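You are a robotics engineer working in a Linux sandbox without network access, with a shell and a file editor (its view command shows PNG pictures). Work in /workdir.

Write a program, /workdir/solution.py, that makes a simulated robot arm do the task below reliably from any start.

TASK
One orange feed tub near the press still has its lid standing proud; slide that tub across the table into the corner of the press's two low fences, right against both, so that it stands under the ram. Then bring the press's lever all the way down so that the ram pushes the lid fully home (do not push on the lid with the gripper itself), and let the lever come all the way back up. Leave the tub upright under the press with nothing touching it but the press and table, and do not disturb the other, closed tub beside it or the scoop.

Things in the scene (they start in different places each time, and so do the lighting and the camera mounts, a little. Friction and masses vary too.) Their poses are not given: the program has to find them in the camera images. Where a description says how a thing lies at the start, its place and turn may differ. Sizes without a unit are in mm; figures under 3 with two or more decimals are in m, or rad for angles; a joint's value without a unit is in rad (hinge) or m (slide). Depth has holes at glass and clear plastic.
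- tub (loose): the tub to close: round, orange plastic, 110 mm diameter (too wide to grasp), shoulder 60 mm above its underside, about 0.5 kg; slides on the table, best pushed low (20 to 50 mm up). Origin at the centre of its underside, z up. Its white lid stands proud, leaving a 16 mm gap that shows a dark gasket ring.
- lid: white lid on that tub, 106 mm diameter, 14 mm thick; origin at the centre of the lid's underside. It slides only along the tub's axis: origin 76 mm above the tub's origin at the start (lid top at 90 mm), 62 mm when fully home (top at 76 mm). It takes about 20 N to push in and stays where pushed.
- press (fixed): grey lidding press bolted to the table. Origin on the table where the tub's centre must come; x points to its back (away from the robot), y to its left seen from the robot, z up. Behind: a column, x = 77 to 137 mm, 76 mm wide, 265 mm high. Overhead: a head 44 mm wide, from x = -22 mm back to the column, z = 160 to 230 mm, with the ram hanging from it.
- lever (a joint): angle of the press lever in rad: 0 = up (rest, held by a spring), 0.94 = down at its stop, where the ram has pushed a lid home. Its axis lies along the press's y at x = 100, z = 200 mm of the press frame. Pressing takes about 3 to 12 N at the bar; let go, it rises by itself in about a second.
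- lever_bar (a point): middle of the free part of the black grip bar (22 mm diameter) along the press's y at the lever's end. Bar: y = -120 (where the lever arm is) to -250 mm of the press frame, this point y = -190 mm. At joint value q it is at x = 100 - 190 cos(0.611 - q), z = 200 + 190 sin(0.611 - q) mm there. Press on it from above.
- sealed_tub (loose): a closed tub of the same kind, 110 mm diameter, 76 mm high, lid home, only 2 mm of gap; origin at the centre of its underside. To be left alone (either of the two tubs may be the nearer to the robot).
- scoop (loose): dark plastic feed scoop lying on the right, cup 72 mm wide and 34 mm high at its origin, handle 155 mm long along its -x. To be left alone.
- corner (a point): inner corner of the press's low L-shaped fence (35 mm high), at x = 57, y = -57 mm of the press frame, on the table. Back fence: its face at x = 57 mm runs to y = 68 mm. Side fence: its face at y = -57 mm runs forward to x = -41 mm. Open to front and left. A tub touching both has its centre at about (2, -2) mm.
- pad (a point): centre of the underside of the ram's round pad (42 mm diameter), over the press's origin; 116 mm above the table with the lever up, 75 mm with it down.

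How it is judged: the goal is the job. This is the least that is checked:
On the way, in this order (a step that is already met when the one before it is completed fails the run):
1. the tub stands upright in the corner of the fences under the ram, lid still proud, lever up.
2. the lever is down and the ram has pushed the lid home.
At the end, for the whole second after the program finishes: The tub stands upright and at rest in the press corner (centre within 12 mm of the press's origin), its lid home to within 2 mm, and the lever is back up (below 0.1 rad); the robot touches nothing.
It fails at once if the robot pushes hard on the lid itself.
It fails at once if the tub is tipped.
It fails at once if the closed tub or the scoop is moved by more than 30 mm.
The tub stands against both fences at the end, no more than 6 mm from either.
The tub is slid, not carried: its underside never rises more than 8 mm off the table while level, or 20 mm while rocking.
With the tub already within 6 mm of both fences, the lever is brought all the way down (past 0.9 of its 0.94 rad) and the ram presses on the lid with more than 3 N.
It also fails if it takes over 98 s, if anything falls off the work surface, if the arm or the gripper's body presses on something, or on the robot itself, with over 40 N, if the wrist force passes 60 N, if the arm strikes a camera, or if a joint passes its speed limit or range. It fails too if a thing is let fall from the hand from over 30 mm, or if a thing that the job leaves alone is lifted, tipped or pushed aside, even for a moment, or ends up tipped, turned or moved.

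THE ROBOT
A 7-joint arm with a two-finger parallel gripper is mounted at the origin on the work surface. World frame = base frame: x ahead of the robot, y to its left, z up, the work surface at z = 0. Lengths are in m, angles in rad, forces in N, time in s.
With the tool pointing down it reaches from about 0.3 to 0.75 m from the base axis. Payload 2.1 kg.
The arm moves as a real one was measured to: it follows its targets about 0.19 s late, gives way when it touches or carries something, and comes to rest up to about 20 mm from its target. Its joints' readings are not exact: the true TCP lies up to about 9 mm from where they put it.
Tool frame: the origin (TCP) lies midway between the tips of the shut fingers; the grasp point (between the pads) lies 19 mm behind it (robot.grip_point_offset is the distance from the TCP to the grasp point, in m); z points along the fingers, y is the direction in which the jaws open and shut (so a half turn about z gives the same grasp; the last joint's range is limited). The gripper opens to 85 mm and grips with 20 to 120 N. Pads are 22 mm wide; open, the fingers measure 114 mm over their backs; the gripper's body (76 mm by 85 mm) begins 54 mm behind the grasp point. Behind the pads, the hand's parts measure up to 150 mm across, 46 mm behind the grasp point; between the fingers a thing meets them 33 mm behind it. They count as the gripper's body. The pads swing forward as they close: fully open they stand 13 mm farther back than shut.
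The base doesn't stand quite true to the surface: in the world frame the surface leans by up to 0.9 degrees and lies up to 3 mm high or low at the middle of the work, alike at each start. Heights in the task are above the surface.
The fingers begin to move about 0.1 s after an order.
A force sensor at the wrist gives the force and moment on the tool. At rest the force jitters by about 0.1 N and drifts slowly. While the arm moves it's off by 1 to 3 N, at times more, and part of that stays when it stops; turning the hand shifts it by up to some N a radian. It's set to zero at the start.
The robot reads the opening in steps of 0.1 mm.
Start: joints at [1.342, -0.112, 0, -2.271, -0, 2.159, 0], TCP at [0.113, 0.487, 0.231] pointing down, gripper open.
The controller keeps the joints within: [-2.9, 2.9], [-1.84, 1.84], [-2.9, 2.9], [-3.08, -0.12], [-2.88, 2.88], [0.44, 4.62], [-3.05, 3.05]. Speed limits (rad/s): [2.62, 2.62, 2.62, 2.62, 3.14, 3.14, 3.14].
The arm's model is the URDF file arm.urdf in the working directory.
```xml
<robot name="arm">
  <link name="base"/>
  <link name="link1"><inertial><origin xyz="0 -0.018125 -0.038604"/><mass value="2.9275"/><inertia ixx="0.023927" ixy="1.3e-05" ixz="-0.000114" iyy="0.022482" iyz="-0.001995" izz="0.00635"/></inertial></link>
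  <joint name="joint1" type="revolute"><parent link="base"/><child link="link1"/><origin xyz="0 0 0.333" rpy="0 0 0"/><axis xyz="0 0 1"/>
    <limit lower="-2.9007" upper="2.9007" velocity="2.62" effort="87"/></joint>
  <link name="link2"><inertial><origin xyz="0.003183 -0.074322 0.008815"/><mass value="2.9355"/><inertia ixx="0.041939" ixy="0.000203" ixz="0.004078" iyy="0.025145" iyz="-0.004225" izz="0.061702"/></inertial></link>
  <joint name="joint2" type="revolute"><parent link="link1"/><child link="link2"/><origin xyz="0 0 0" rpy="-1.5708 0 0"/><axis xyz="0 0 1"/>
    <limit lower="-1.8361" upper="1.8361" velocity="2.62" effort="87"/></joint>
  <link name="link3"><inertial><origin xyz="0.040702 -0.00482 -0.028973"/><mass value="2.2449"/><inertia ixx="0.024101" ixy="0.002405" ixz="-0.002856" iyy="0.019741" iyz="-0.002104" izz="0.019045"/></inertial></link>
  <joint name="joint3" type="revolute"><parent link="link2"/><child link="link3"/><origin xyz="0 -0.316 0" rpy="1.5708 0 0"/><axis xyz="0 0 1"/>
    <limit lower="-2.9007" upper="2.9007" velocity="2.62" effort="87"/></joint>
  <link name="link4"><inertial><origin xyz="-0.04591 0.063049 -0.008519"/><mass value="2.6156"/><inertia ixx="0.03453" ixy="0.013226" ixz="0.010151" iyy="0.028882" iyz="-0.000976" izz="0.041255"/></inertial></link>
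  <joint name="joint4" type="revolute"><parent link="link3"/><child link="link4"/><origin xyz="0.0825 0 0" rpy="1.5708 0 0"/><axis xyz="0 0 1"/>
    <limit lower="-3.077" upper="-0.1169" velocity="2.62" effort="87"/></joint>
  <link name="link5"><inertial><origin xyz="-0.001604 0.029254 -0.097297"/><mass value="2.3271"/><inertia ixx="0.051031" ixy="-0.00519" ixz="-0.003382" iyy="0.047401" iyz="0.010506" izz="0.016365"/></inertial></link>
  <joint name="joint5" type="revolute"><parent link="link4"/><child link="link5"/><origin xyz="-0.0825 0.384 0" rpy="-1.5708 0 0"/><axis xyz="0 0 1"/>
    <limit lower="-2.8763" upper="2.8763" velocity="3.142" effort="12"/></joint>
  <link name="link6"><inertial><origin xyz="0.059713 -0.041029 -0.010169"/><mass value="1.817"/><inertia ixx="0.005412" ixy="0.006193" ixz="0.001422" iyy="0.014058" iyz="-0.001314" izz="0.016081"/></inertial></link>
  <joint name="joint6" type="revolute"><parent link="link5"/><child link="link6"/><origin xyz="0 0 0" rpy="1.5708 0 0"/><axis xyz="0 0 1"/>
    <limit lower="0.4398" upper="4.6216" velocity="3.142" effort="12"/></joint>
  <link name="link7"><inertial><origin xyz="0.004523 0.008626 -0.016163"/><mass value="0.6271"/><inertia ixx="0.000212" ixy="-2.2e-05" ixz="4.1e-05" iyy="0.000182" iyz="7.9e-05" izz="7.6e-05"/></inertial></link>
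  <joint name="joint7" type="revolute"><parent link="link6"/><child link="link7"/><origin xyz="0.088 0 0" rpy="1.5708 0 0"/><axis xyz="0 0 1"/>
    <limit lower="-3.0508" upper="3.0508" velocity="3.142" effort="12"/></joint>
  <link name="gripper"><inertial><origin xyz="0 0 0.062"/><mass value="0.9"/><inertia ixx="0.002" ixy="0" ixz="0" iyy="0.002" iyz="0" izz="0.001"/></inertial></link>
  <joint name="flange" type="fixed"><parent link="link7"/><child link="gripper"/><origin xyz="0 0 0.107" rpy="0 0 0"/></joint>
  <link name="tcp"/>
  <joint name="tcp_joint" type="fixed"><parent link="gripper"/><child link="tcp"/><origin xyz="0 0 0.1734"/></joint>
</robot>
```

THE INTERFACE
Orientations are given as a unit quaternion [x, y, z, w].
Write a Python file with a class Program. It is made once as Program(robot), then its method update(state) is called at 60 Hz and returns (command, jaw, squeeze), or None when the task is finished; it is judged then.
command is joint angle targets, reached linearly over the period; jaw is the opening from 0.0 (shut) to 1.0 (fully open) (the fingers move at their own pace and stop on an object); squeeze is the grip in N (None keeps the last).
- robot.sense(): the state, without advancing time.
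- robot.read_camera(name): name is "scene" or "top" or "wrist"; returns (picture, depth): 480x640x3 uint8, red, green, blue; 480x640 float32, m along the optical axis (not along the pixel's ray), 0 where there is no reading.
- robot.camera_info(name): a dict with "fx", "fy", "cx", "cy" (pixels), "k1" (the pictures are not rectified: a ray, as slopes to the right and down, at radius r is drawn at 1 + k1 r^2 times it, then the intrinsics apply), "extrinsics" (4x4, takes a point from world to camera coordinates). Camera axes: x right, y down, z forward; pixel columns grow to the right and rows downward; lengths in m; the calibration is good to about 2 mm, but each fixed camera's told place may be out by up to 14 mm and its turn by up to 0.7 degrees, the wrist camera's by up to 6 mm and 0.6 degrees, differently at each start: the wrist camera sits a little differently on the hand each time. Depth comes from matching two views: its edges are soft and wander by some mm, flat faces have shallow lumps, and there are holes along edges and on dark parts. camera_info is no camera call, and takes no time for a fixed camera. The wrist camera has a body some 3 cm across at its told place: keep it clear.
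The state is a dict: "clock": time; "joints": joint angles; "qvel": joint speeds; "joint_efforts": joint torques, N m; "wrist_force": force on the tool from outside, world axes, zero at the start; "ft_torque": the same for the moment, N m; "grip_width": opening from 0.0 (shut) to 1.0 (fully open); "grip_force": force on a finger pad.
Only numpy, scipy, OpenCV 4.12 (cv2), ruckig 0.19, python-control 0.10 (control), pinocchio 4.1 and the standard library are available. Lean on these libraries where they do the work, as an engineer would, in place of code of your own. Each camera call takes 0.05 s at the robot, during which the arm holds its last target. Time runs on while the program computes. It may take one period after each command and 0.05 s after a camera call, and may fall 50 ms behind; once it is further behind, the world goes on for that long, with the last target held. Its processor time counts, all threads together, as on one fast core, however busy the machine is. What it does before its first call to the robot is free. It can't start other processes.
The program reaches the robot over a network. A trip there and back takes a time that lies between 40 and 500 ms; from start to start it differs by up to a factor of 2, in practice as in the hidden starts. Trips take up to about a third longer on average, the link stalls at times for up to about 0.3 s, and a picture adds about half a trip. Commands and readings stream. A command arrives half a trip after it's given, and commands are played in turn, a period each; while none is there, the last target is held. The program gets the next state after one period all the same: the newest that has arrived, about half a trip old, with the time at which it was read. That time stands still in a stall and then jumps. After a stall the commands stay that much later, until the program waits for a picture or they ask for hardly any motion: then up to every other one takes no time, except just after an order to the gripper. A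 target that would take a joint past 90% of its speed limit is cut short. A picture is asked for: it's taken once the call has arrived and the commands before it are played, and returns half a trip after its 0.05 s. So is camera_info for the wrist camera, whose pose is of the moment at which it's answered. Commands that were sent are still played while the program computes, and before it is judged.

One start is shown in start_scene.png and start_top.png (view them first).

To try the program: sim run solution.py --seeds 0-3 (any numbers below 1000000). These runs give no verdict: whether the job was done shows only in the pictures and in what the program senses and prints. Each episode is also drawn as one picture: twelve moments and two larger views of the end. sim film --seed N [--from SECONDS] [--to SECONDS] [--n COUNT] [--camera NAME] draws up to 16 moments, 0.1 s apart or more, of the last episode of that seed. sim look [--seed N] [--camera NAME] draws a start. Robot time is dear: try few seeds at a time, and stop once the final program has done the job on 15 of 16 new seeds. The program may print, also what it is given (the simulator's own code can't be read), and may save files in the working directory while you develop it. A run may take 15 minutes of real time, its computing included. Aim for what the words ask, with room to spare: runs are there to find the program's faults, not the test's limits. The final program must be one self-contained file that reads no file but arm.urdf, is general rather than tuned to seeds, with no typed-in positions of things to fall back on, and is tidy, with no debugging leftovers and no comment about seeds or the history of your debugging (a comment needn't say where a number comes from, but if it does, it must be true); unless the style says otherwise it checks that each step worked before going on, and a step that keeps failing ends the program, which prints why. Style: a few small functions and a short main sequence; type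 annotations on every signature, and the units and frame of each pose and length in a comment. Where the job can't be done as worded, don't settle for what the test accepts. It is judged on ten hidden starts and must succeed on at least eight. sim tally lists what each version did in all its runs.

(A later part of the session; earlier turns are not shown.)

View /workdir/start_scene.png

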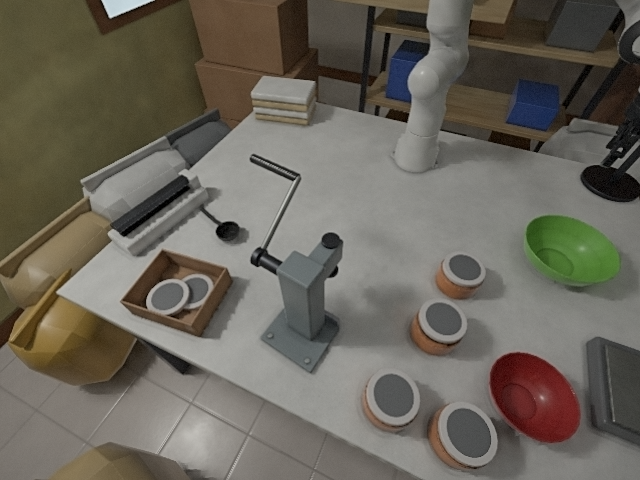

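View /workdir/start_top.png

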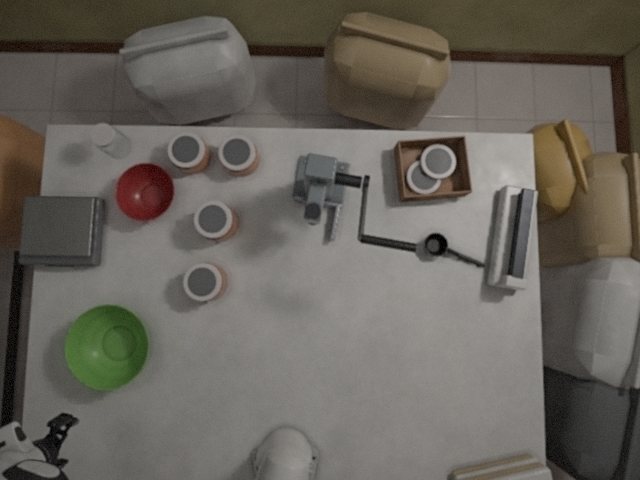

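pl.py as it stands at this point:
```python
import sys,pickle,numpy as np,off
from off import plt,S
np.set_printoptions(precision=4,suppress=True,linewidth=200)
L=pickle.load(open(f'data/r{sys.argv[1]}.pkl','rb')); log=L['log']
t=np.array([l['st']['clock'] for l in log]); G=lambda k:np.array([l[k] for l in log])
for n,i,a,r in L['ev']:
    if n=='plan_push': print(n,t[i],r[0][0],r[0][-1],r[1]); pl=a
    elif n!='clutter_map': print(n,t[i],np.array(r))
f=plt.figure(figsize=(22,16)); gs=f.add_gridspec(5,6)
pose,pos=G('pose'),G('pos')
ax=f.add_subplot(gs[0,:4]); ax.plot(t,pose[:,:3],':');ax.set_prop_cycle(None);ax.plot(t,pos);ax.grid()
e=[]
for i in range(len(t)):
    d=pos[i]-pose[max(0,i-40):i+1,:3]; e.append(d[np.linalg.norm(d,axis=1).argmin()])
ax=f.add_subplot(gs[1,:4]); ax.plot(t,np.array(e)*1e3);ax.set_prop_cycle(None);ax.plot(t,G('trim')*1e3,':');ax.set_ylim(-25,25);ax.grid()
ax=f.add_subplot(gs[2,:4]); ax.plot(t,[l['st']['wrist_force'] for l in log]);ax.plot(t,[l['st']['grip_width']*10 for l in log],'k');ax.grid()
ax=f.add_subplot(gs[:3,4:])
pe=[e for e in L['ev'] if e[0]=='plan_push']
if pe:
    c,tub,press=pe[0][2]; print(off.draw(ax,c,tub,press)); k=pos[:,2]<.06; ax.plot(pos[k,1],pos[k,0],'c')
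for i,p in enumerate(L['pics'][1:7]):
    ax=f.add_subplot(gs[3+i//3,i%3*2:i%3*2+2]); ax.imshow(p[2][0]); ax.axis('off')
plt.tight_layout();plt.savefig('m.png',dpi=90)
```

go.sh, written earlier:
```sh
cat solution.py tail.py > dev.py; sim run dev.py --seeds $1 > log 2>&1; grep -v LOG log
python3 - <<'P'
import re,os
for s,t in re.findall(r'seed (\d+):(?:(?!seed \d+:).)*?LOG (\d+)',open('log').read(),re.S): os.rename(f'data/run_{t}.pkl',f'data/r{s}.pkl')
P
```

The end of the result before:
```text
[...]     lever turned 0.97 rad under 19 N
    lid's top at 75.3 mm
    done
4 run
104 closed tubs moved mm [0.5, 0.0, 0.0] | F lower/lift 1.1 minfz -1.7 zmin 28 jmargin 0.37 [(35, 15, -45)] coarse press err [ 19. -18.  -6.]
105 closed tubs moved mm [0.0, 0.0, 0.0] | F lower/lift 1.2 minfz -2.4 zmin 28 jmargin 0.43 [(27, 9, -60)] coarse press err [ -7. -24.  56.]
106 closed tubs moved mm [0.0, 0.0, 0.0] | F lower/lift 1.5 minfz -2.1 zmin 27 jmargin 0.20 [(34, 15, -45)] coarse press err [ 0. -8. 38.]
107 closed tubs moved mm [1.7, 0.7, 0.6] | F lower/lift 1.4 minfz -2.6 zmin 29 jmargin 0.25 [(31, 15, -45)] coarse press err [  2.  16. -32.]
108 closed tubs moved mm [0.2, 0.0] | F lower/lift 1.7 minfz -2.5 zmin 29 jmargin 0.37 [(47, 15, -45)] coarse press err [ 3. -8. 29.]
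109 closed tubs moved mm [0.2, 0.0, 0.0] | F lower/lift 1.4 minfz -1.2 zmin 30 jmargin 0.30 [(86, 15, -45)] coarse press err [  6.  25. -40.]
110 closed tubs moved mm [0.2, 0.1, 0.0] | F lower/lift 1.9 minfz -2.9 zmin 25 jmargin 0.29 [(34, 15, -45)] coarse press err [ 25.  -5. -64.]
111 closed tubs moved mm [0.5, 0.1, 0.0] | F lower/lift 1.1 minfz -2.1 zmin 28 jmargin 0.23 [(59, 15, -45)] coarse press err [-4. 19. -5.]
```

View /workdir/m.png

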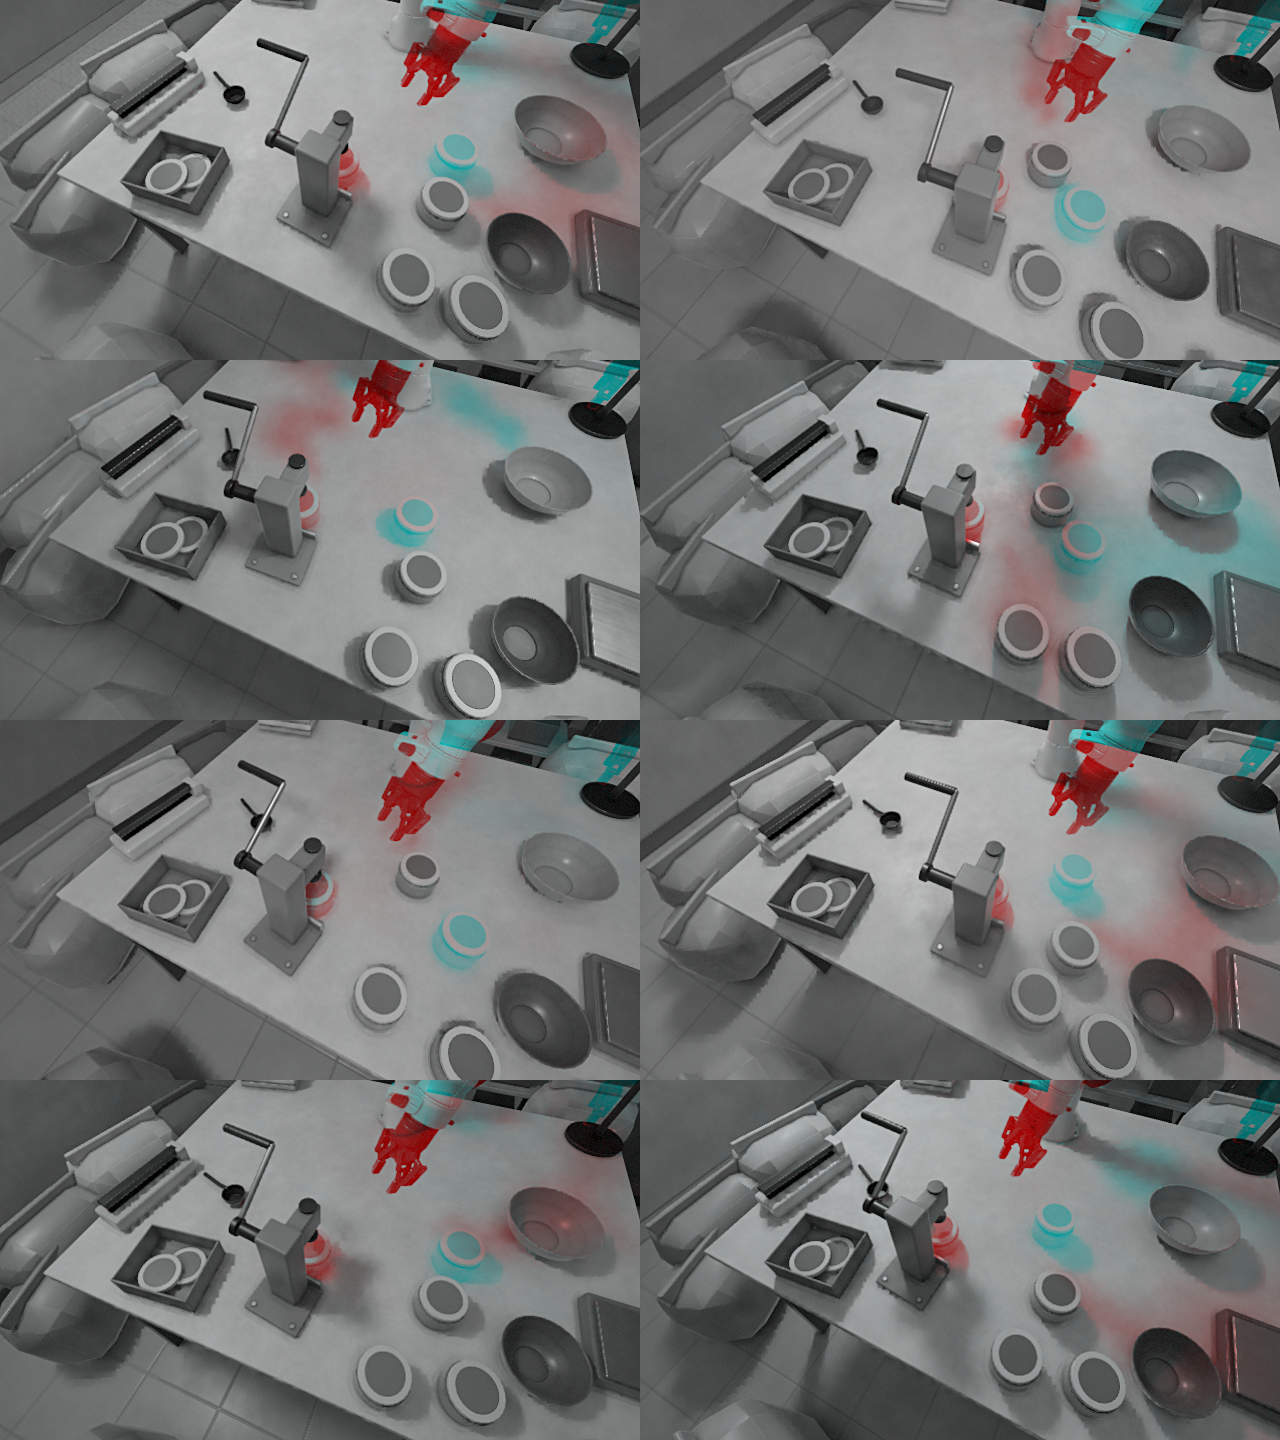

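```bash
cd /workdir; export OMP_NUM_THREADS=1 OPENBLAS_NUM_THREADS=1
python3 - <<'E'
import pickle,numpy as np,off
S=off.S
for s in (107,101,100,105,1,2,6,11,12):
    R=pickle.load(open(f'data/r{s}.pkl','rb')); tubs=[e[3] for e in R['ev'] if e[0]=='find_tubs'][1]; press=[e[3] for e in R['ev'] if e[0]=='fit_press'][1]
    vs=[off.view(*R['pics'][k][2:4]) for k in (1,-1)]; out=[]
    for t in tubs:
        if t[2]>.083: continue
        try: out.append((t[:2].round(2).tolist(),round(float(np.linalg.norm(S.fit_tub(vs[0],t)[:2]-S.fit_tub(vs[1],t)[:2]))*1e3,1)))
        except S.Failure: pass
    print(s,out)
E
sim run solution.py --seeds 112-115; md5sum solution.py; sim tally
```

```text
107 [([0.85, 0.13], 0.2), ([0.84, 0.27], 1.5)]
101 [([0.51, 0.26], 0.3), ([0.88, 0.28], 0.7), ([0.85, 0.14], 0.2)]
100 [([0.64, 0.23], 0.6), ([0.85, 0.19], 0.5)]
105 [([0.83, 0.16], 0.4), ([0.87, 0.33], 0.8)]
1 [([0.54, 0.14], 1.1), ([0.75, 0.21], 0.3), ([0.88, 0.27], 1.3)]
2 [([0.84, 0.16], 0.6)]
6 [([0.6, 0.08], 0.2), ([0.86, 0.34], 1.5), ([0.88, 0.17], 0.8)]
11 [([0.63, 0.26], 0.5), ([0.82, 0.18], 0.6)]
12 [([0.49, 0.13], 1.1), ([0.85, 0.14], 0.6), ([0.88, 0.3], 0.5)]
seed 112: ran (60.14 s, 1.11 s of it while the program computed)
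  peaks (forces smoothed over 0.04 s; joint_speed as a share of its limit): {'wrist_N': 22.56, 'joint_speed': 0.49}
  printed:
    tub 0.7 mm from the back fence, 0.7 mm from the side fence
    lever turned 0.97 rad under 23 N
    lid's top at 75.4 mm
    done
seed 113: ran (58.83 s, 1.01 s of it while the program computed)
  peaks (forces smoothed over 0.04 s; joint_speed as a share of its limit): {'wrist_N': 22.51, 'joint_speed': 0.56}
  printed:
    tub 1.2 mm from the back fence, -0.2 mm from the side fence
    lever turned 0.94 rad under 22 N
    lid's top at 76.0 mm
    done
seed 114: ran (55.75 s, 1.15 s of it while the program computed)
  peaks (forces smoothed over 0.04 s; joint_speed as a share of its limit): {'wrist_N': 21.09, 'joint_speed': 0.61}
  printed:
    tub -0.5 mm from the back fence, -0.5 mm from the side fence
    lever turned 0.97 rad under 21 N
    lid's top at 75.5 mm
    done
seed 115: ran (88.27 s, 1.36 s of it while the program computed)
  peaks (forces smoothed over 0.04 s; joint_speed as a share of its limit): {'wrist_N': 21.24, 'joint_speed': 0.6}
  printed:
    tub 0.5 mm from the back fence, 0.6 mm from the side fence
    lever turned 0.98 rad under 21 N
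    lid's top at 75.5 mm
    done
seed 112 drawn, picture: /workdir/pics/film_44_112.png
seed 113 drawn, picture: /workdir/pics/film_44_113.png
seed 114 drawn, picture: /workdir/pics/film_44_114.png
seed 115 drawn, picture: /workdir/pics/film_44_115.png
4 run
03cf754db06bbaf39bc042e1e57f6312  solution.py
version 1, cap.py: 2 runs, on seeds 0-1; peak wrist force 0 N, highest fall 0 mm, largest shift of a thing to be left alone 0 mm
version 2, cap.py: 18 runs, on seeds 2-19; peak wrist force 0 N, highest fall 0 mm, largest shift of a thing to be left alone 0 mm
version 3, ex.py: 1 runs, on seeds 1; peak wrist force 1 N, highest fall 0 mm, largest shift of a thing to be left alone 0 mm
version 4, dev.py: 1 runs, on seeds 4; peak wrist force 33 N, highest fall 0 mm, largest shift of a thing to be left alone 0 mm
version 5, dev.py: 1 runs, on seeds 4; peak wrist force 22 N, highest fall 0 mm, largest shift of a thing to be left alone 0 mm
version 6, dev.py: 1 runs, on seeds 6; peak wrist force 24 N, highest fall 0 mm, largest shift of a thing to be left alone 0 mm
version 7, dev.py: 4 runs, on seeds 1-2,11-12; peak wrist force 22 N, highest fall 0 mm, largest shift of a thing to be left alone 0 mm
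version 8, dev.py: 12 runs, on seeds 100-111; peak wrist force 24 N, highest fall 0 mm, largest shift of a thing to be left alone 0 mm
version 9, solution.py as it stands: 4 runs, on seeds 112-115; peak wrist force 23 N, highest fall 0 mm, largest shift of a thing to be left alone 10 mm
```

View /workdir/pics/film_44_115.png

```bash
cd /workdir; export OMP_NUM_THREADS=1 OPENBLAS_NUM_THREADS=1; bash go.sh 115; python3 chk.py 115; python3 pl.py 115; sim tally | tail -2
```

View /workdir/m.png

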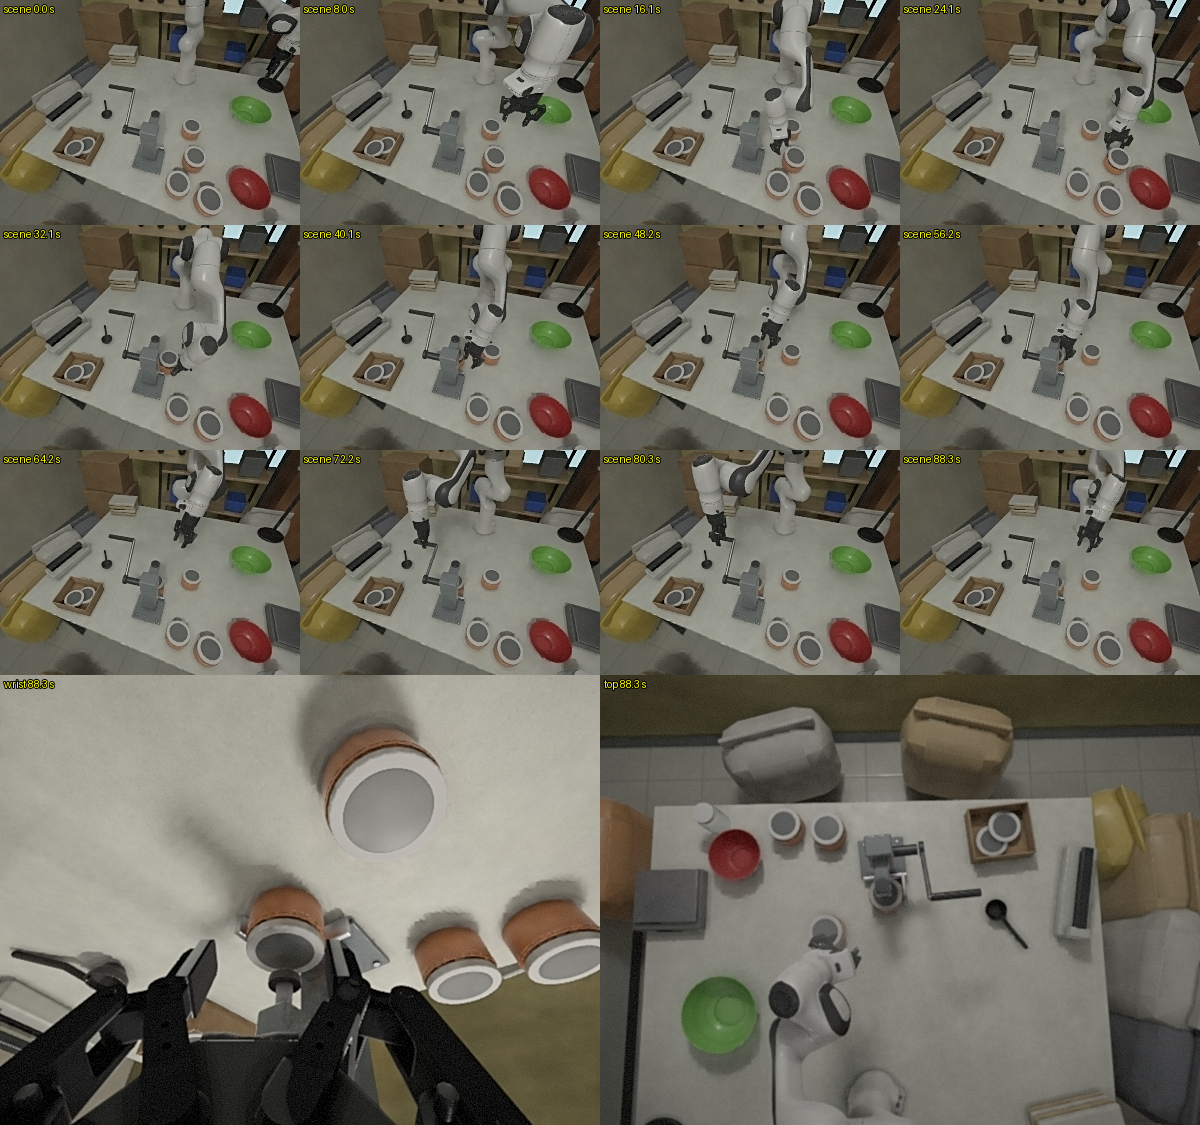

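```text
seed 115: ran (80.17 s, 1.17 s of it while the program computed)
  peaks (forces smoothed over 0.04 s; joint_speed as a share of its limit): {'wrist_N': 21.48, 'joint_speed': 0.57}
  printed:
    tub 0.1 mm from the back fence, 1.2 mm from the side fence
    lever turned 0.98 rad under 22 N
    lid's top at 75.4 mm
    done
seed 115 drawn, picture: /workdir/pics/film_45_115.png
1 run
115 closed tubs moved mm [0.2, 0.2, 0.0] | F lower/lift 14.5 minfz -2.5 zmin 26 jmargin 0.28 [(18, 6, -45)] coarse press err [ 14. -16.  22.]
find_tubs 0.375 [[0.4948 0.147  0.0764]
 [0.6834 0.1916 0.088 ]
 [0.8232 0.1407 0.0745]
 [0.8442 0.2793 0.0764]]
fit_press 0.375 [ 0.608  -0.0343  0.0453]
mount_error 4.375 [0.0037 0.0008 0.    ]
fit_press 4.375 [ 0.6222 -0.05    0.0676]
find_tubs 7.7333 [[0.5184 0.1344 0.0759]
 [0.6965 0.1754 0.0898]
 [0.8365 0.1273 0.0756]
 [0.8573 0.263  0.0764]]
plan_push 7.7333 [0.6965 0.1754 0.3294] [ 0.6214 -0.0492 -0.7178] True
fit_tub 10.9333 [0.6985 0.184  0.0897]
fit_tub 54.45 [ 0.6248 -0.0512  0.0893]
fit_press 54.45 [ 0.6229 -0.0505  0.0742]
fit_tub 77.4667 [ 0.6243 -0.0515  0.0754]
 [t0.49 low 18 push 6 h0 19]
version 8, dev.py: 13 runs, on seeds 100-111,115; peak wrist force 24 N, highest fall 0 mm, largest shift of a thing to be left alone 13 mm
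version 9, solution.py as it stands: 4 runs, on seeds 112-115; peak wrist force 23 N, highest fall 0 mm, largest shift of a thing to be left alone 10 mm
```

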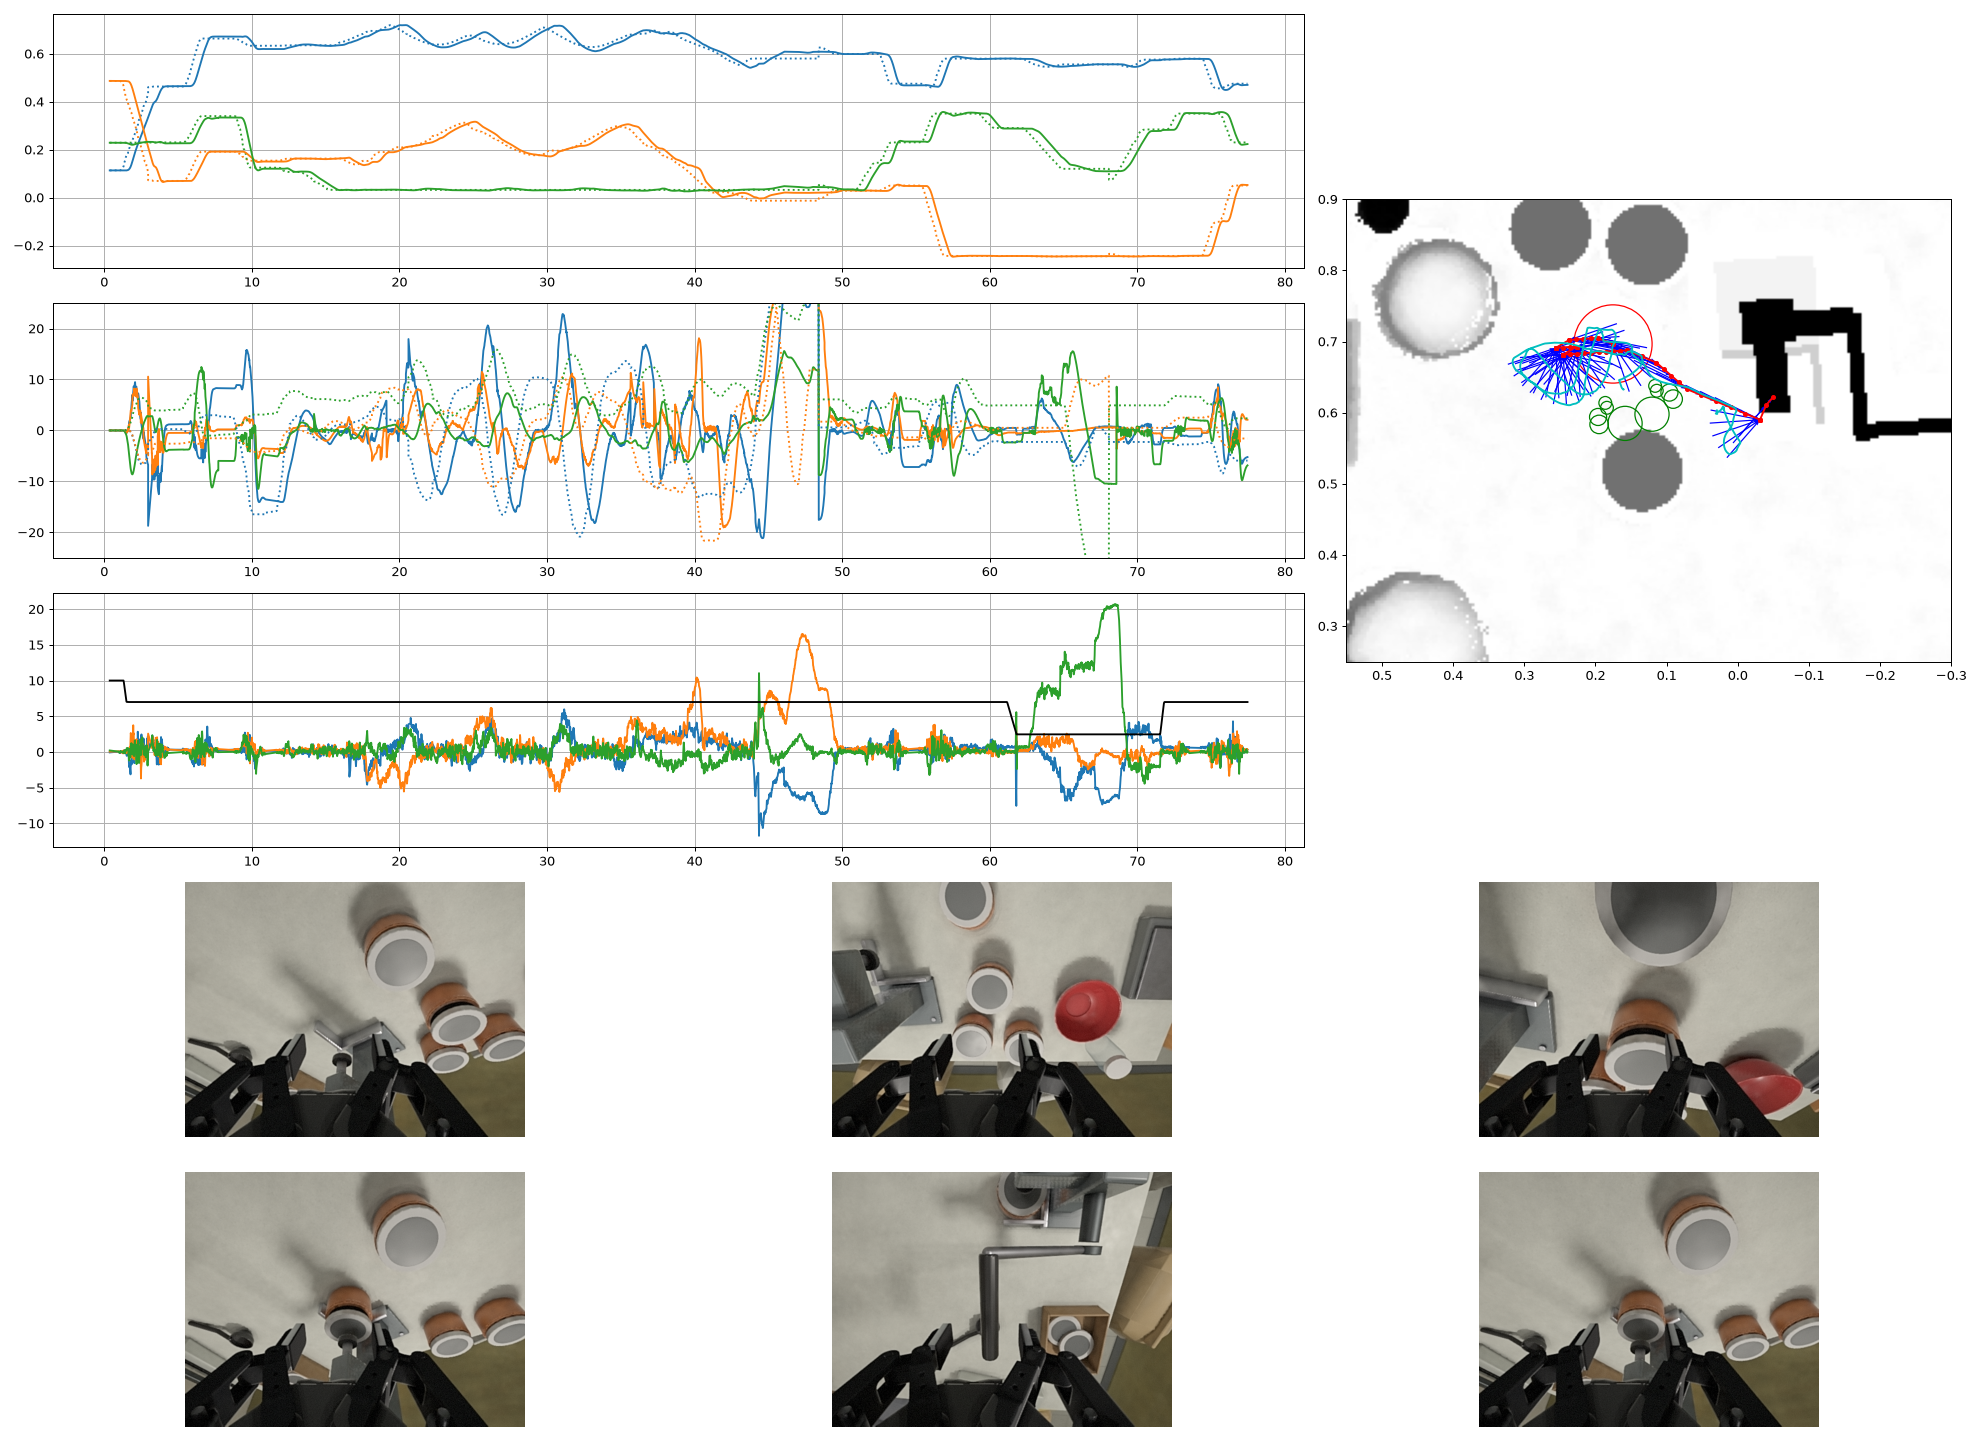

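```bash
cd /workdir; export OMP_NUM_THREADS=1 OPENBLAS_NUM_THREADS=1; python3 chk.py 115 >/dev/null; python3 -c "
import cv2;cv2.imwrite('m2.png',cv2.resize(cv2.imread('m.png')[:,:640],None,fx=2,fy=2))"; sim film --seed 115 --from 17 --to 47 --n 16 --camera scene
python3 - <<'E'
import pickle,numpy as np,kin
np.set_printoptions(precision=3,suppress=True,linewidth=200)
R=pickle.load(open('data/r115.pkl','rb'))
for l in R['log'][::45]:
    if 16<l['st']['clock']<48: print(round(l['st']['clock'],1),l['pose'],l['trim'],(kin.fk(l['q'])[:2,3]-l['pose'][:2]-l['trim'][:2]),l['q'],l['st']['wrist_force'].round(0))
E
```

View /workdir/m2.png

```text
picture: /workdir/pics/part_0_115.png
16.3 [0.653 0.154 0.032 0.582 0.32 ] [0.001 0.001 0.006] [0. 0.] [ 0.029  0.55   0.19  -2.045  0.101  2.881 -0.499] [-0. -0.  0.]
17.1 [0.672 0.137 0.032 1.067 0.32 ] [0.002 0.    0.007] [-0.  0.] [-0.116  0.628  0.28  -1.873  0.214  2.657 -1.15 ] [-1.  1. -0.]
17.9 [0.693 0.153 0.032 1.314 0.32 ] [0.003 0.002 0.007] [-0.  0.] [-0.049  0.714  0.224 -1.683  0.251  2.487 -1.392] [-4. -4.  2.]
18.6 [0.695 0.188 0.032 1.402 0.32 ] [0.005 0.006 0.007] [-0.  0.] [ 0.033  0.754  0.194 -1.602  0.263  2.437 -1.428] [-1. -4.  1.]
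19.3 [0.719 0.193 0.032 1.86  0.32 ] [0.002 0.008 0.007] [-0. -0.] [ 0.092  0.936  0.125 -1.227  0.253  2.105 -1.827] [ 0. -3. -0.]
20.1 [0.698 0.209 0.032 1.677 0.32 ] [0.002 0.008 0.006] [ 0. -0.] [ 0.169  0.823  0.055 -1.443  0.364  2.264 -1.706] [ 2. -5.  2.]
20.8 [0.672 0.213 0.032 1.182 0.32 ] [-0.006  0.007  0.011] [ 0. -0.] [ 0.291  0.635 -0.024 -1.799  0.51   2.576 -1.322] [ 4. -1.  2.]
21.6 [0.65  0.228 0.032 0.687 0.32 ] [-0.013  0.     0.013] [ 0. -0.] [ 0.474  0.547 -0.125 -2.003  0.521  2.814 -0.783] [ 1. -0.  1.]
22.2 [0.639 0.252 0.032 0.192 0.32 ] [-0.011  0.001  0.007] [ 0. -0.] [ 0.762  0.587 -0.343 -2.029  0.36   2.881 -0.024] [1. 1. 0.]
23.1 [ 0.64   0.279  0.032 -0.303  0.32 ] [-0.     0.004  0.003] [ 0. -0.] [ 0.914  0.703 -0.473 -1.861  0.133  2.714  0.761] [ 0. -1.  0.]
23.9 [ 0.654  0.301  0.032 -0.798  0.32 ] [0.007 0.003 0.003] [-0. -0.] [ 0.812  0.819 -0.366 -1.55  -0.072  2.402  1.415] [-1. -0.  1.]
24.6 [ 0.674  0.309  0.032 -1.235  0.32 ] [0.009 0.002 0.005] [-0. -0.] [ 0.659  0.983 -0.209 -1.163 -0.159  2.066  1.851] [-1.  1. -1.]
25.3 [ 0.666  0.279  0.032 -1.028  0.32 ] [ 0.01  -0.002  0.007] [0. 0.] [ 0.56   0.824 -0.105 -1.444 -0.316  2.257  1.719] [-1.  3.  1.]
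26.1 [ 0.647  0.259  0.032 -0.533  0.32 ] [-0.004 -0.011  0.012] [-0.  0.] [ 0.426  0.611 -0.005 -1.838 -0.499  2.581  1.363] [3. 5. 2.]
26.8 [ 0.64   0.234  0.032 -0.038  0.32 ] [-0.016 -0.01   0.015] [-0.  0.] [ 0.238  0.511  0.101 -2.055 -0.534  2.824  0.845] [ 0. -0.  0.]
27.6 [0.645 0.207 0.032 0.457 0.32 ] [-0.01  -0.009  0.009] [-0.  0.] [-0.067  0.554  0.329 -2.076 -0.375  2.901  0.084] [ 0. -1.  2.]
28.3 [0.662 0.187 0.032 0.952 0.32 ] [ 0.005 -0.003  0.004] [-0.  0.] [-0.241  0.678  0.48  -1.903 -0.146  2.739 -0.713] [-2.  1. -0.]
29.1 [0.687 0.177 0.032 1.447 0.32 ] [0.01  0.002 0.004] [-0.  0.] [-0.151  0.786  0.383 -1.609  0.066  2.435 -1.38 ] [ 0.  1. -1.]
29.8 [0.709 0.183 0.032 1.891 0.32 ] [0.01  0.002 0.005] [-0. -0.] [ 0.005  0.939  0.22  -1.241  0.16   2.105 -1.835] [-0. -0. -1.]
30.6 [0.685 0.195 0.032 1.609 0.32 ] [0.007 0.007 0.006] [ 0. -0.] [ 0.118  0.772  0.099 -1.541  0.344  2.33  -1.657] [ 2. -5.  2.]
31.3 [0.658 0.201 0.032 1.114 0.32 ] [-0.011  0.01   0.013] [ 0. -0.] [ 0.275  0.576 -0.002 -1.903  0.513  2.641 -1.274] [ 4. -2.  3.]
32.1 [0.638 0.218 0.032 0.619 0.32 ] [-0.02   0.     0.014] [ 0. -0.] [ 0.486  0.496 -0.128 -2.097  0.519  2.868 -0.717] [-1.  0. -0.]
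32.8 [0.628 0.242 0.032 0.124 0.32 ] [-0.014  0.004  0.008] [ 0. -0.] [ 0.805  0.562 -0.378 -2.084  0.337  2.9    0.071] [ 0. -0. -0.]
33.6 [ 0.632  0.269  0.032 -0.371  0.32 ] [0.004 0.007 0.003] [ 0. -0.] [ 0.926  0.694 -0.486 -1.876  0.109  2.702  0.847] [ 1. -0.  0.]
34.4 [ 0.647  0.29   0.032 -0.866  0.32 ] [0.011 0.006 0.003] [-0. -0.] [ 0.801  0.81  -0.358 -1.558 -0.087  2.382  1.483] [1. 0. 0.]
35.1 [ 0.667  0.293  0.032 -1.27   0.32 ] [0.013 0.004 0.005] [-0. -0.] [ 0.651  0.951 -0.213 -1.221 -0.16   2.085  1.874] [-1.  1. -0.]
35.9 [ 0.681  0.271  0.032 -1.503  0.32 ] [ 0.012 -0.004  0.006] [0. 0.] [ 0.541  1.014 -0.127 -1.074 -0.201  1.951  2.057] [ 2.  4. -0.]
36.5 [ 0.684  0.226  0.032 -1.503  0.32 ] [ 0.003 -0.009  0.011] [0. 0.] [ 0.468  0.883 -0.091 -1.294 -0.262  2.053  2.046] [2. 3. 0.]
37.3 [ 0.696  0.205  0.032 -1.763  0.32 ] [-0.011 -0.011  0.012] [0. 0.] [ 0.418  0.914 -0.076 -1.222 -0.227  1.953  2.234] [ 2.  3. -1.]
38.1 [ 0.686  0.169  0.032 -1.849  0.32 ] [-0.007 -0.011  0.005] [-0. -0.] [ 0.365  0.878 -0.065 -1.302 -0.233  1.986  2.282] [ 2.  2. -2.]
38.8 [ 0.676  0.144  0.032 -2.027  0.32 ] [-0.005 -0.012  0.004] [0. 0.] [ 0.314  0.868 -0.051 -1.316 -0.213  1.958  2.407] [ 1.  2. -2.]
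39.6 [ 0.651  0.107  0.032 -2.027  0.32 ] [-0.008 -0.009  0.006] [0. 0.] [ 0.271  0.741 -0.041 -1.537 -0.245  2.056  2.403] [ 3.  6. -0.]
40.3 [ 0.634  0.066  0.032 -2.027  0.32 ] [-0.013 -0.017  0.01 ] [0. 0.] [ 0.21   0.64  -0.047 -1.706 -0.273  2.137  2.369] [ 1.  9. -0.]
41.1 [ 0.617  0.024  0.032 -2.022  0.32 ] [-0.012 -0.022  0.008] [0. 0.] [ 0.151  0.581 -0.055 -1.817 -0.3    2.203  2.326] [ 2.  3. -0.]
41.8 [ 0.591  0.024  0.032 -1.594  0.32 ] [-0.013 -0.017  0.007] [0. 0.] [ 0.117  0.456 -0.007 -2.056 -0.48   2.409  2.081] [ 1.  1. -1.]
42.6 [ 0.565  0.018  0.032 -1.099  0.32 ] [-0.011  0.002  0.009] [-0.  0.] [ 0.085  0.34   0.012 -2.274 -0.666  2.641  1.779] [ 1.  0. -1.]
43.3 [ 0.558  0.001  0.032 -0.718  0.32 ] [-0.012  0.004  0.009] [-0.  0.] [-0.     0.296  0.008 -2.384 -0.785  2.838  1.46 ] [ 1.  2. -0.]
44.1 [ 0.58  -0.013  0.032 -0.718  0.32 ] [-0.001 -0.001  0.007] [-0.  0.] [-0.043  0.359  0.022 -2.289 -0.725  2.821  1.366] [-6.  3.  3.]
44.8 [ 0.58  -0.013  0.032 -0.718  0.32 ] [0.019 0.006 0.02 ] [-0.  0.] [-0.047  0.37   0.051 -2.227 -0.663  2.768  1.318] [-8.  7.  3.]
45.6 [ 0.58  -0.013  0.032 -0.718  0.32 ] [0.038 0.023 0.025] [0. 0.] [-0.022  0.402  0.064 -2.156 -0.628  2.723  1.309] [-4.  7. -1.]
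46.3 [ 0.58  -0.013  0.032 -0.718  0.32 ] [ 0.037 -0.001  0.023] [0. 0.] [-0.052  0.401  0.05  -2.17  -0.624  2.749  1.269] [-5.  6.  0.]
47.1 [ 0.58  -0.013  0.032 -0.718  0.32 ] [ 0.033 -0.009  0.022] [-0. -0.] [-0.061  0.395  0.042 -2.185 -0.626  2.762  1.257] [-6. 15.  2.]
47.8 [ 0.58  -0.013  0.032 -0.718  0.32 ] [0.047 0.012 0.026] [-0. -0.] [-0.03   0.415  0.054 -2.133 -0.605  2.721  1.269] [-6. 14.  0.]
```

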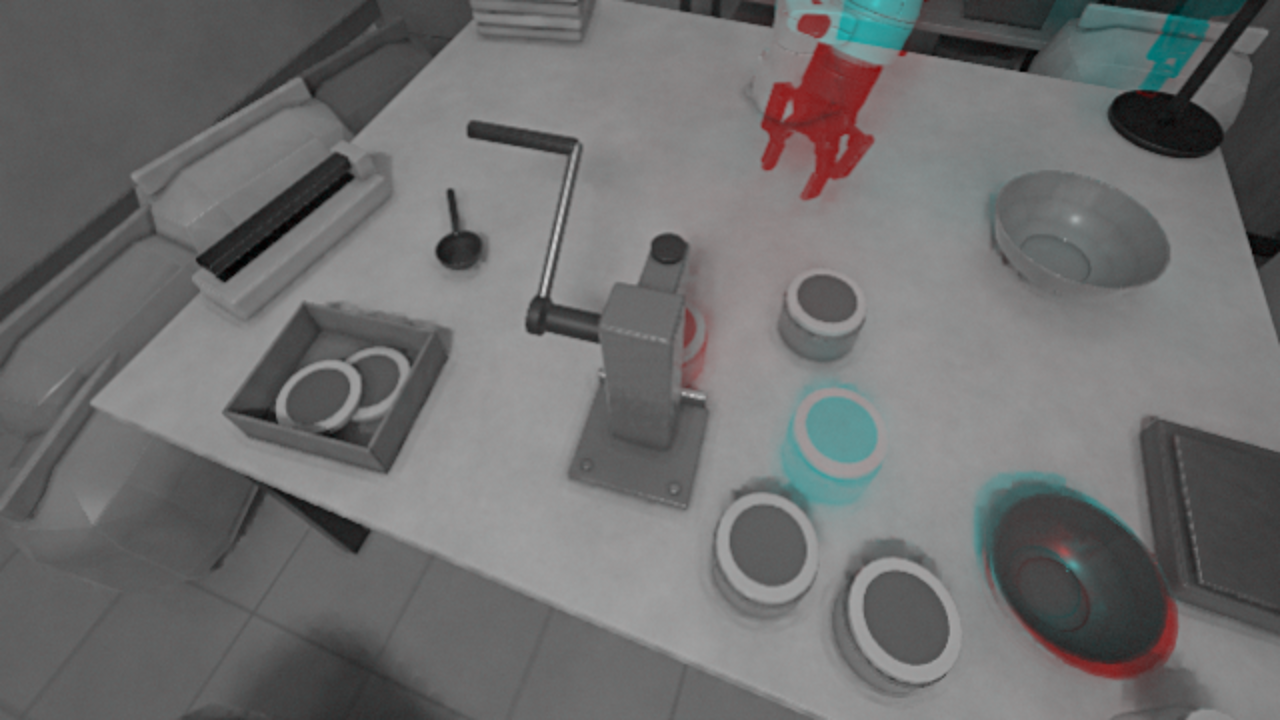

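```bash
cd /workdir; export OMP_NUM_THREADS=1 OPENBLAS_NUM_THREADS=1
python3 - <<'E'
import pickle,numpy as np,kin,pinocchio as pin,solution as S
np.set_printoptions(precision=2,suppress=True,linewidth=200)
FL=kin.M.getFrameId('gripper')
for s in (115,1,110):
    L=pickle.load(open(f'data/r{s}.pkl','rb'))['log']
    q=np.array([l['st']['joints'] for l in L]); qd=np.array([l['q'] for l in L]); v=np.array([l['st']['qvel'] for l in L]);ef=np.array([l['st']['joint_efforts'] for l in L]);z=np.array([l['pos'][2] for l in L])
    g=np.array([pin.computeGeneralizedGravity(kin.M,kin.D,x).copy() for x in q]); way=np.zeros(7);cmd=[];Ks=[];Js=[]
    for i in range(len(q)):
        ch=qd[i]-qd[max(i-1,0)];way+=(np.sign(ch)-way)*np.minimum(abs(ch)/.003,.15)
        J=pin.computeFrameJacobian(kin.M,kin.D,qd[i],FL,pin.LOCAL_WORLD_ALIGNED);K=np.diag(S.JOINT_STIFFNESS)+J.T@np.diag(S.FLANGE_STIFFNESS)@J
        cmd.append(qd[i]+np.linalg.solve(K,.85*S.JOINT_FRICTION*way));Ks.append(K)
    I=[i for i in range(60,len(q)) if z[i]<.05 and abs(v[i]).max()>.1];res=[]
    for d in range(8,30,2):
        A=np.vstack([np.c_[np.diag(v[i]),Ks[i]@v[i],np.eye(7)] for i in I]);b=np.concatenate([Ks[i]@(cmd[i-d]-q[i])-(ef[i]-g[i]) for i in I])
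        x=np.linalg.lstsq(A,b,rcond=None)[0];res.append((np.std(A@x-b),d,x[:8]))
    print(s,len(I),*min(res,key=lambda r:r[0]))
for r in (.775,.79,.8,.81):
  for tw in (1.6,2.0,2.6):
    out=[]
    for h in (.032,.145):
        w=np.array([r,0]);p=w+.088*S.unit(-tw);T=kin.pose([*p,h],-tw,.32);q=kin.ik(T,np.array([0,.6,0,-1.6,0,2.2,tw]),150);out+=[q[3],np.linalg.norm(kin.fk(q)[:3,3]-T[:3,3])*1e3]
    print(r,tw,np.array(out))
E
cat > syn.py <<'E'
import sys,numpy as np,importlib,multiprocessing as mp
S=importlib.import_module(sys.argv[1] if len(sys.argv)>1 else 'solution')
def layout(seed):
    g=np.random.default_rng(seed);U=g.uniform
    while True:
        press=np.array([U(.6,.67),U(-.16,.03),U(-.17,.17)])
        c=np.array([[U(.45,.56),U(.11,.28)],[U(.58,.70),U(.08,.30)],[U(.75,.89),U(.12,.23)],[U(.82,.89),U(.26,.36)],[U(.62,.8),U(.33,.45)],[U(.3,.39),U(.43,.56)]]);r=np.array([.055]*4+[.083,.125])
        d=np.linalg.norm(c[:,None]-c,axis=-1)-r-r[:,None]+np.eye(6)
        if d.min()>.018 and np.linalg.norm(c[0]-c[1])<.23 and np.linalg.norm(c[:2]-press[:2],axis=1).min()>.15 and (S.box_distance(S.to_press(press,c),S.PRESS_LOW[...,:2])-r).min()>.03: break
    k=g.integers(2);H=np.zeros(S.MAP_SHAPE)
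    for i,h in enumerate([.076]*4+[.067,.088]):
        if i!=k: H[np.linalg.norm(S.MAP_XY-c[i],axis=-1)<r[i]+.002]=h
    return H,c[k],press
def run(seed):
    H,tub,press=layout(seed);t0=tub;room=1;rot=0;dist=0;low=1;rr=1
    try:
        for leg in range(1,5):
            r,final=S.plan_push(H,tub,press)
            sp=S.HAND[:,:3]@S.hand_rotation(0,S.PUSH_TILT).T+[-S.CRADLE,0,S.PUSH_HEIGHT];D=S.distance_maps(H,np.r_[sp[:,2],0]);a,l=S.unit(r[:,2]),S.unit(r[:,2]+np.pi/2)
            f=lambda gap:np.min([S.sample(d,r[:,:2]+(p[0]-gap)*a+p[1]*l)-q for d,p,q in zip(D,sp,S.HAND[:,3])]+[S.sample(D[-1],r[:,:2])-.055],0)
            c=f(0);room=min(room,c.min());low=min(low,f(.012)[0]);dh=abs(np.diff(r[:,2]));rot+=dh.sum();dist+=np.linalg.norm(np.diff(r[:,:2],axis=0),axis=1).sum();tub=r[-1]
            if (dh>.01).any(): rr=min(rr,c[1:][dh>.01].min())
            if final: break
    except S.Failure: return [seed,0,0,0,0,0,0,*t0]
    return [seed,leg,room*1e3,low*1e3,rr*1e3,rot,dist,*t0]
if __name__=='__main__':
    np.set_printoptions(precision=2,suppress=True,linewidth=200)
    R=np.array(mp.Pool(4).map(run,range(300)));ok=R[R[:,1]>0]
    print('legs',np.bincount(R[:,1].astype(int)),'room<10',(ok[:,2]<10).sum(),'room<15',(ok[:,2]<15).sum(),'low<10',(ok[:,3]<10).sum(),'turn room<20',(ok[:,4]<20).sum(),'rot>3',(ok[:,5]>3).sum(),'median rot',np.median(ok[:,5]))
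    print(R[(R[:,2]<10)|(R[:,5]>3)|(R[:,1]>1)][:30])
E
python3 syn.py
```

```text
115 1776 2.661483382529681 28 [12.58 -7.74 -4.62  8.74  1.51  0.09  1.85  0.1 ]
1 1176 0.6576785794952476 28 [ 4.03 -2.23  4.79  3.29  2.39  0.59  1.8   0.05]
110 452 0.28440148883601857 24 [ 0.69 -2.2   0.33  4.18 -0.52 -0.27  0.42  0.11]
0.775 1.6 [-1.05  0.   -1.02  0.  ]
0.775 2.0 [-1.05  0.   -1.    0.  ]
0.775 2.6 [-1.04  0.   -0.96  0.  ]
0.79 1.6 [-0.89  0.   -0.84  0.  ]
0.79 2.0 [-0.89  0.   -0.81  0.  ]
0.79 2.6 [-0.86  0.   -0.74  0.  ]
0.8 1.6 [-0.73  0.   -0.64  0.  ]
0.8 2.0 [-0.72  0.   -0.56  0.  ]
0.8 2.6 [-0.67  0.   -0.54  3.61]
0.81 1.6 [-0.55  3.98 -0.43  7.1 ]
0.81 2.0 [-0.55  4.53 -0.4   9.37]
0.81 2.6 [-0.28  9.05 -0.4  13.41]
legs [ 10 284   6] room<10 9 room<15 31 low<10 4 turn room<20 43 rot>3 15 median rot 1.1780972450961735
[[  5.     1.     3.37  14.41   3.37   2.88   0.31   0.65   0.23]
 [  7.     1.     7.63  15.77   7.63   3.14   0.21   0.67   0.21]
 [ 11.     0.     0.     0.     0.     0.     0.     0.7    0.12]
 [ 22.     1.     5.91  37.05   5.91   4.97   0.48   0.47   0.27]
 [ 25.     0.     0.     0.     0.     0.     0.     0.64   0.27]
 [ 27.     0.     0.     0.     0.     0.     0.     0.66   0.28]
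 [ 30.     0.     0.     0.     0.     0.     0.     0.69   0.09]
 [ 32.     1.     7.38  28.46  14.73   3.93   0.36   0.64   0.28]
 [ 62.     0.     0.     0.     0.     0.     0.     0.69   0.19]
 [ 76.     2.     5.25   6.41   5.25   2.62   0.45   0.61   0.2 ]
 [ 82.     2.     5.56  15.46   5.56   3.93   0.32   0.66   0.27]
 [ 89.     1.     8.27  21.91   8.7    1.83   0.2    0.67   0.15]
 [120.     1.    19.73  39.55  19.73   3.93   0.47   0.46   0.26]
 [133.     0.     0.     0.     0.     0.     0.     0.69   0.24]
 [137.     1.    10.26  30.46  10.26   4.97   0.43   0.7    0.26]
 [145.     2.    11.73  14.23  15.02   1.83   0.49   0.47   0.26]
 [159.     1.     9.29  15.63   9.29   3.14   0.24   0.64   0.09]
 [164.     1.    15.41  32.79  15.41   3.14   0.38   0.46   0.24]
 [165.     1.    17.95  17.15  17.95   3.14   0.29   0.67   0.12]
 [169.     1.    10.66  19.09  10.66  10.47   0.54   0.68   0.2 ]
 [183.     0.     0.     0.     0.     0.     0.     0.67   0.2 ]
 [186.     2.    10.46  21.03  10.46   3.67   0.41   0.69   0.11]
 [187.     2.    20.61  17.7   29.08   1.31   0.43   0.48   0.25]
 [197.     0.     0.     0.     0.     0.     0.     0.56   0.27]
 [198.     1.    11.89  14.49  11.89   3.14   0.35   0.68   0.19]
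 [215.     0.     0.     0.     0.     0.     0.     0.65   0.23]
 [250.     1.    10.21  43.91  10.21   3.14   0.4    0.45   0.23]
 [255.     0.     0.     0.     0.     0.     0.     0.67   0.13]
 [274.     1.    13.19  19.73  13.19   3.14   0.42   0.54   0.21]
 [275.     1.    19.21  21.49  19.73   6.81   0.59   0.55   0.27]]
```

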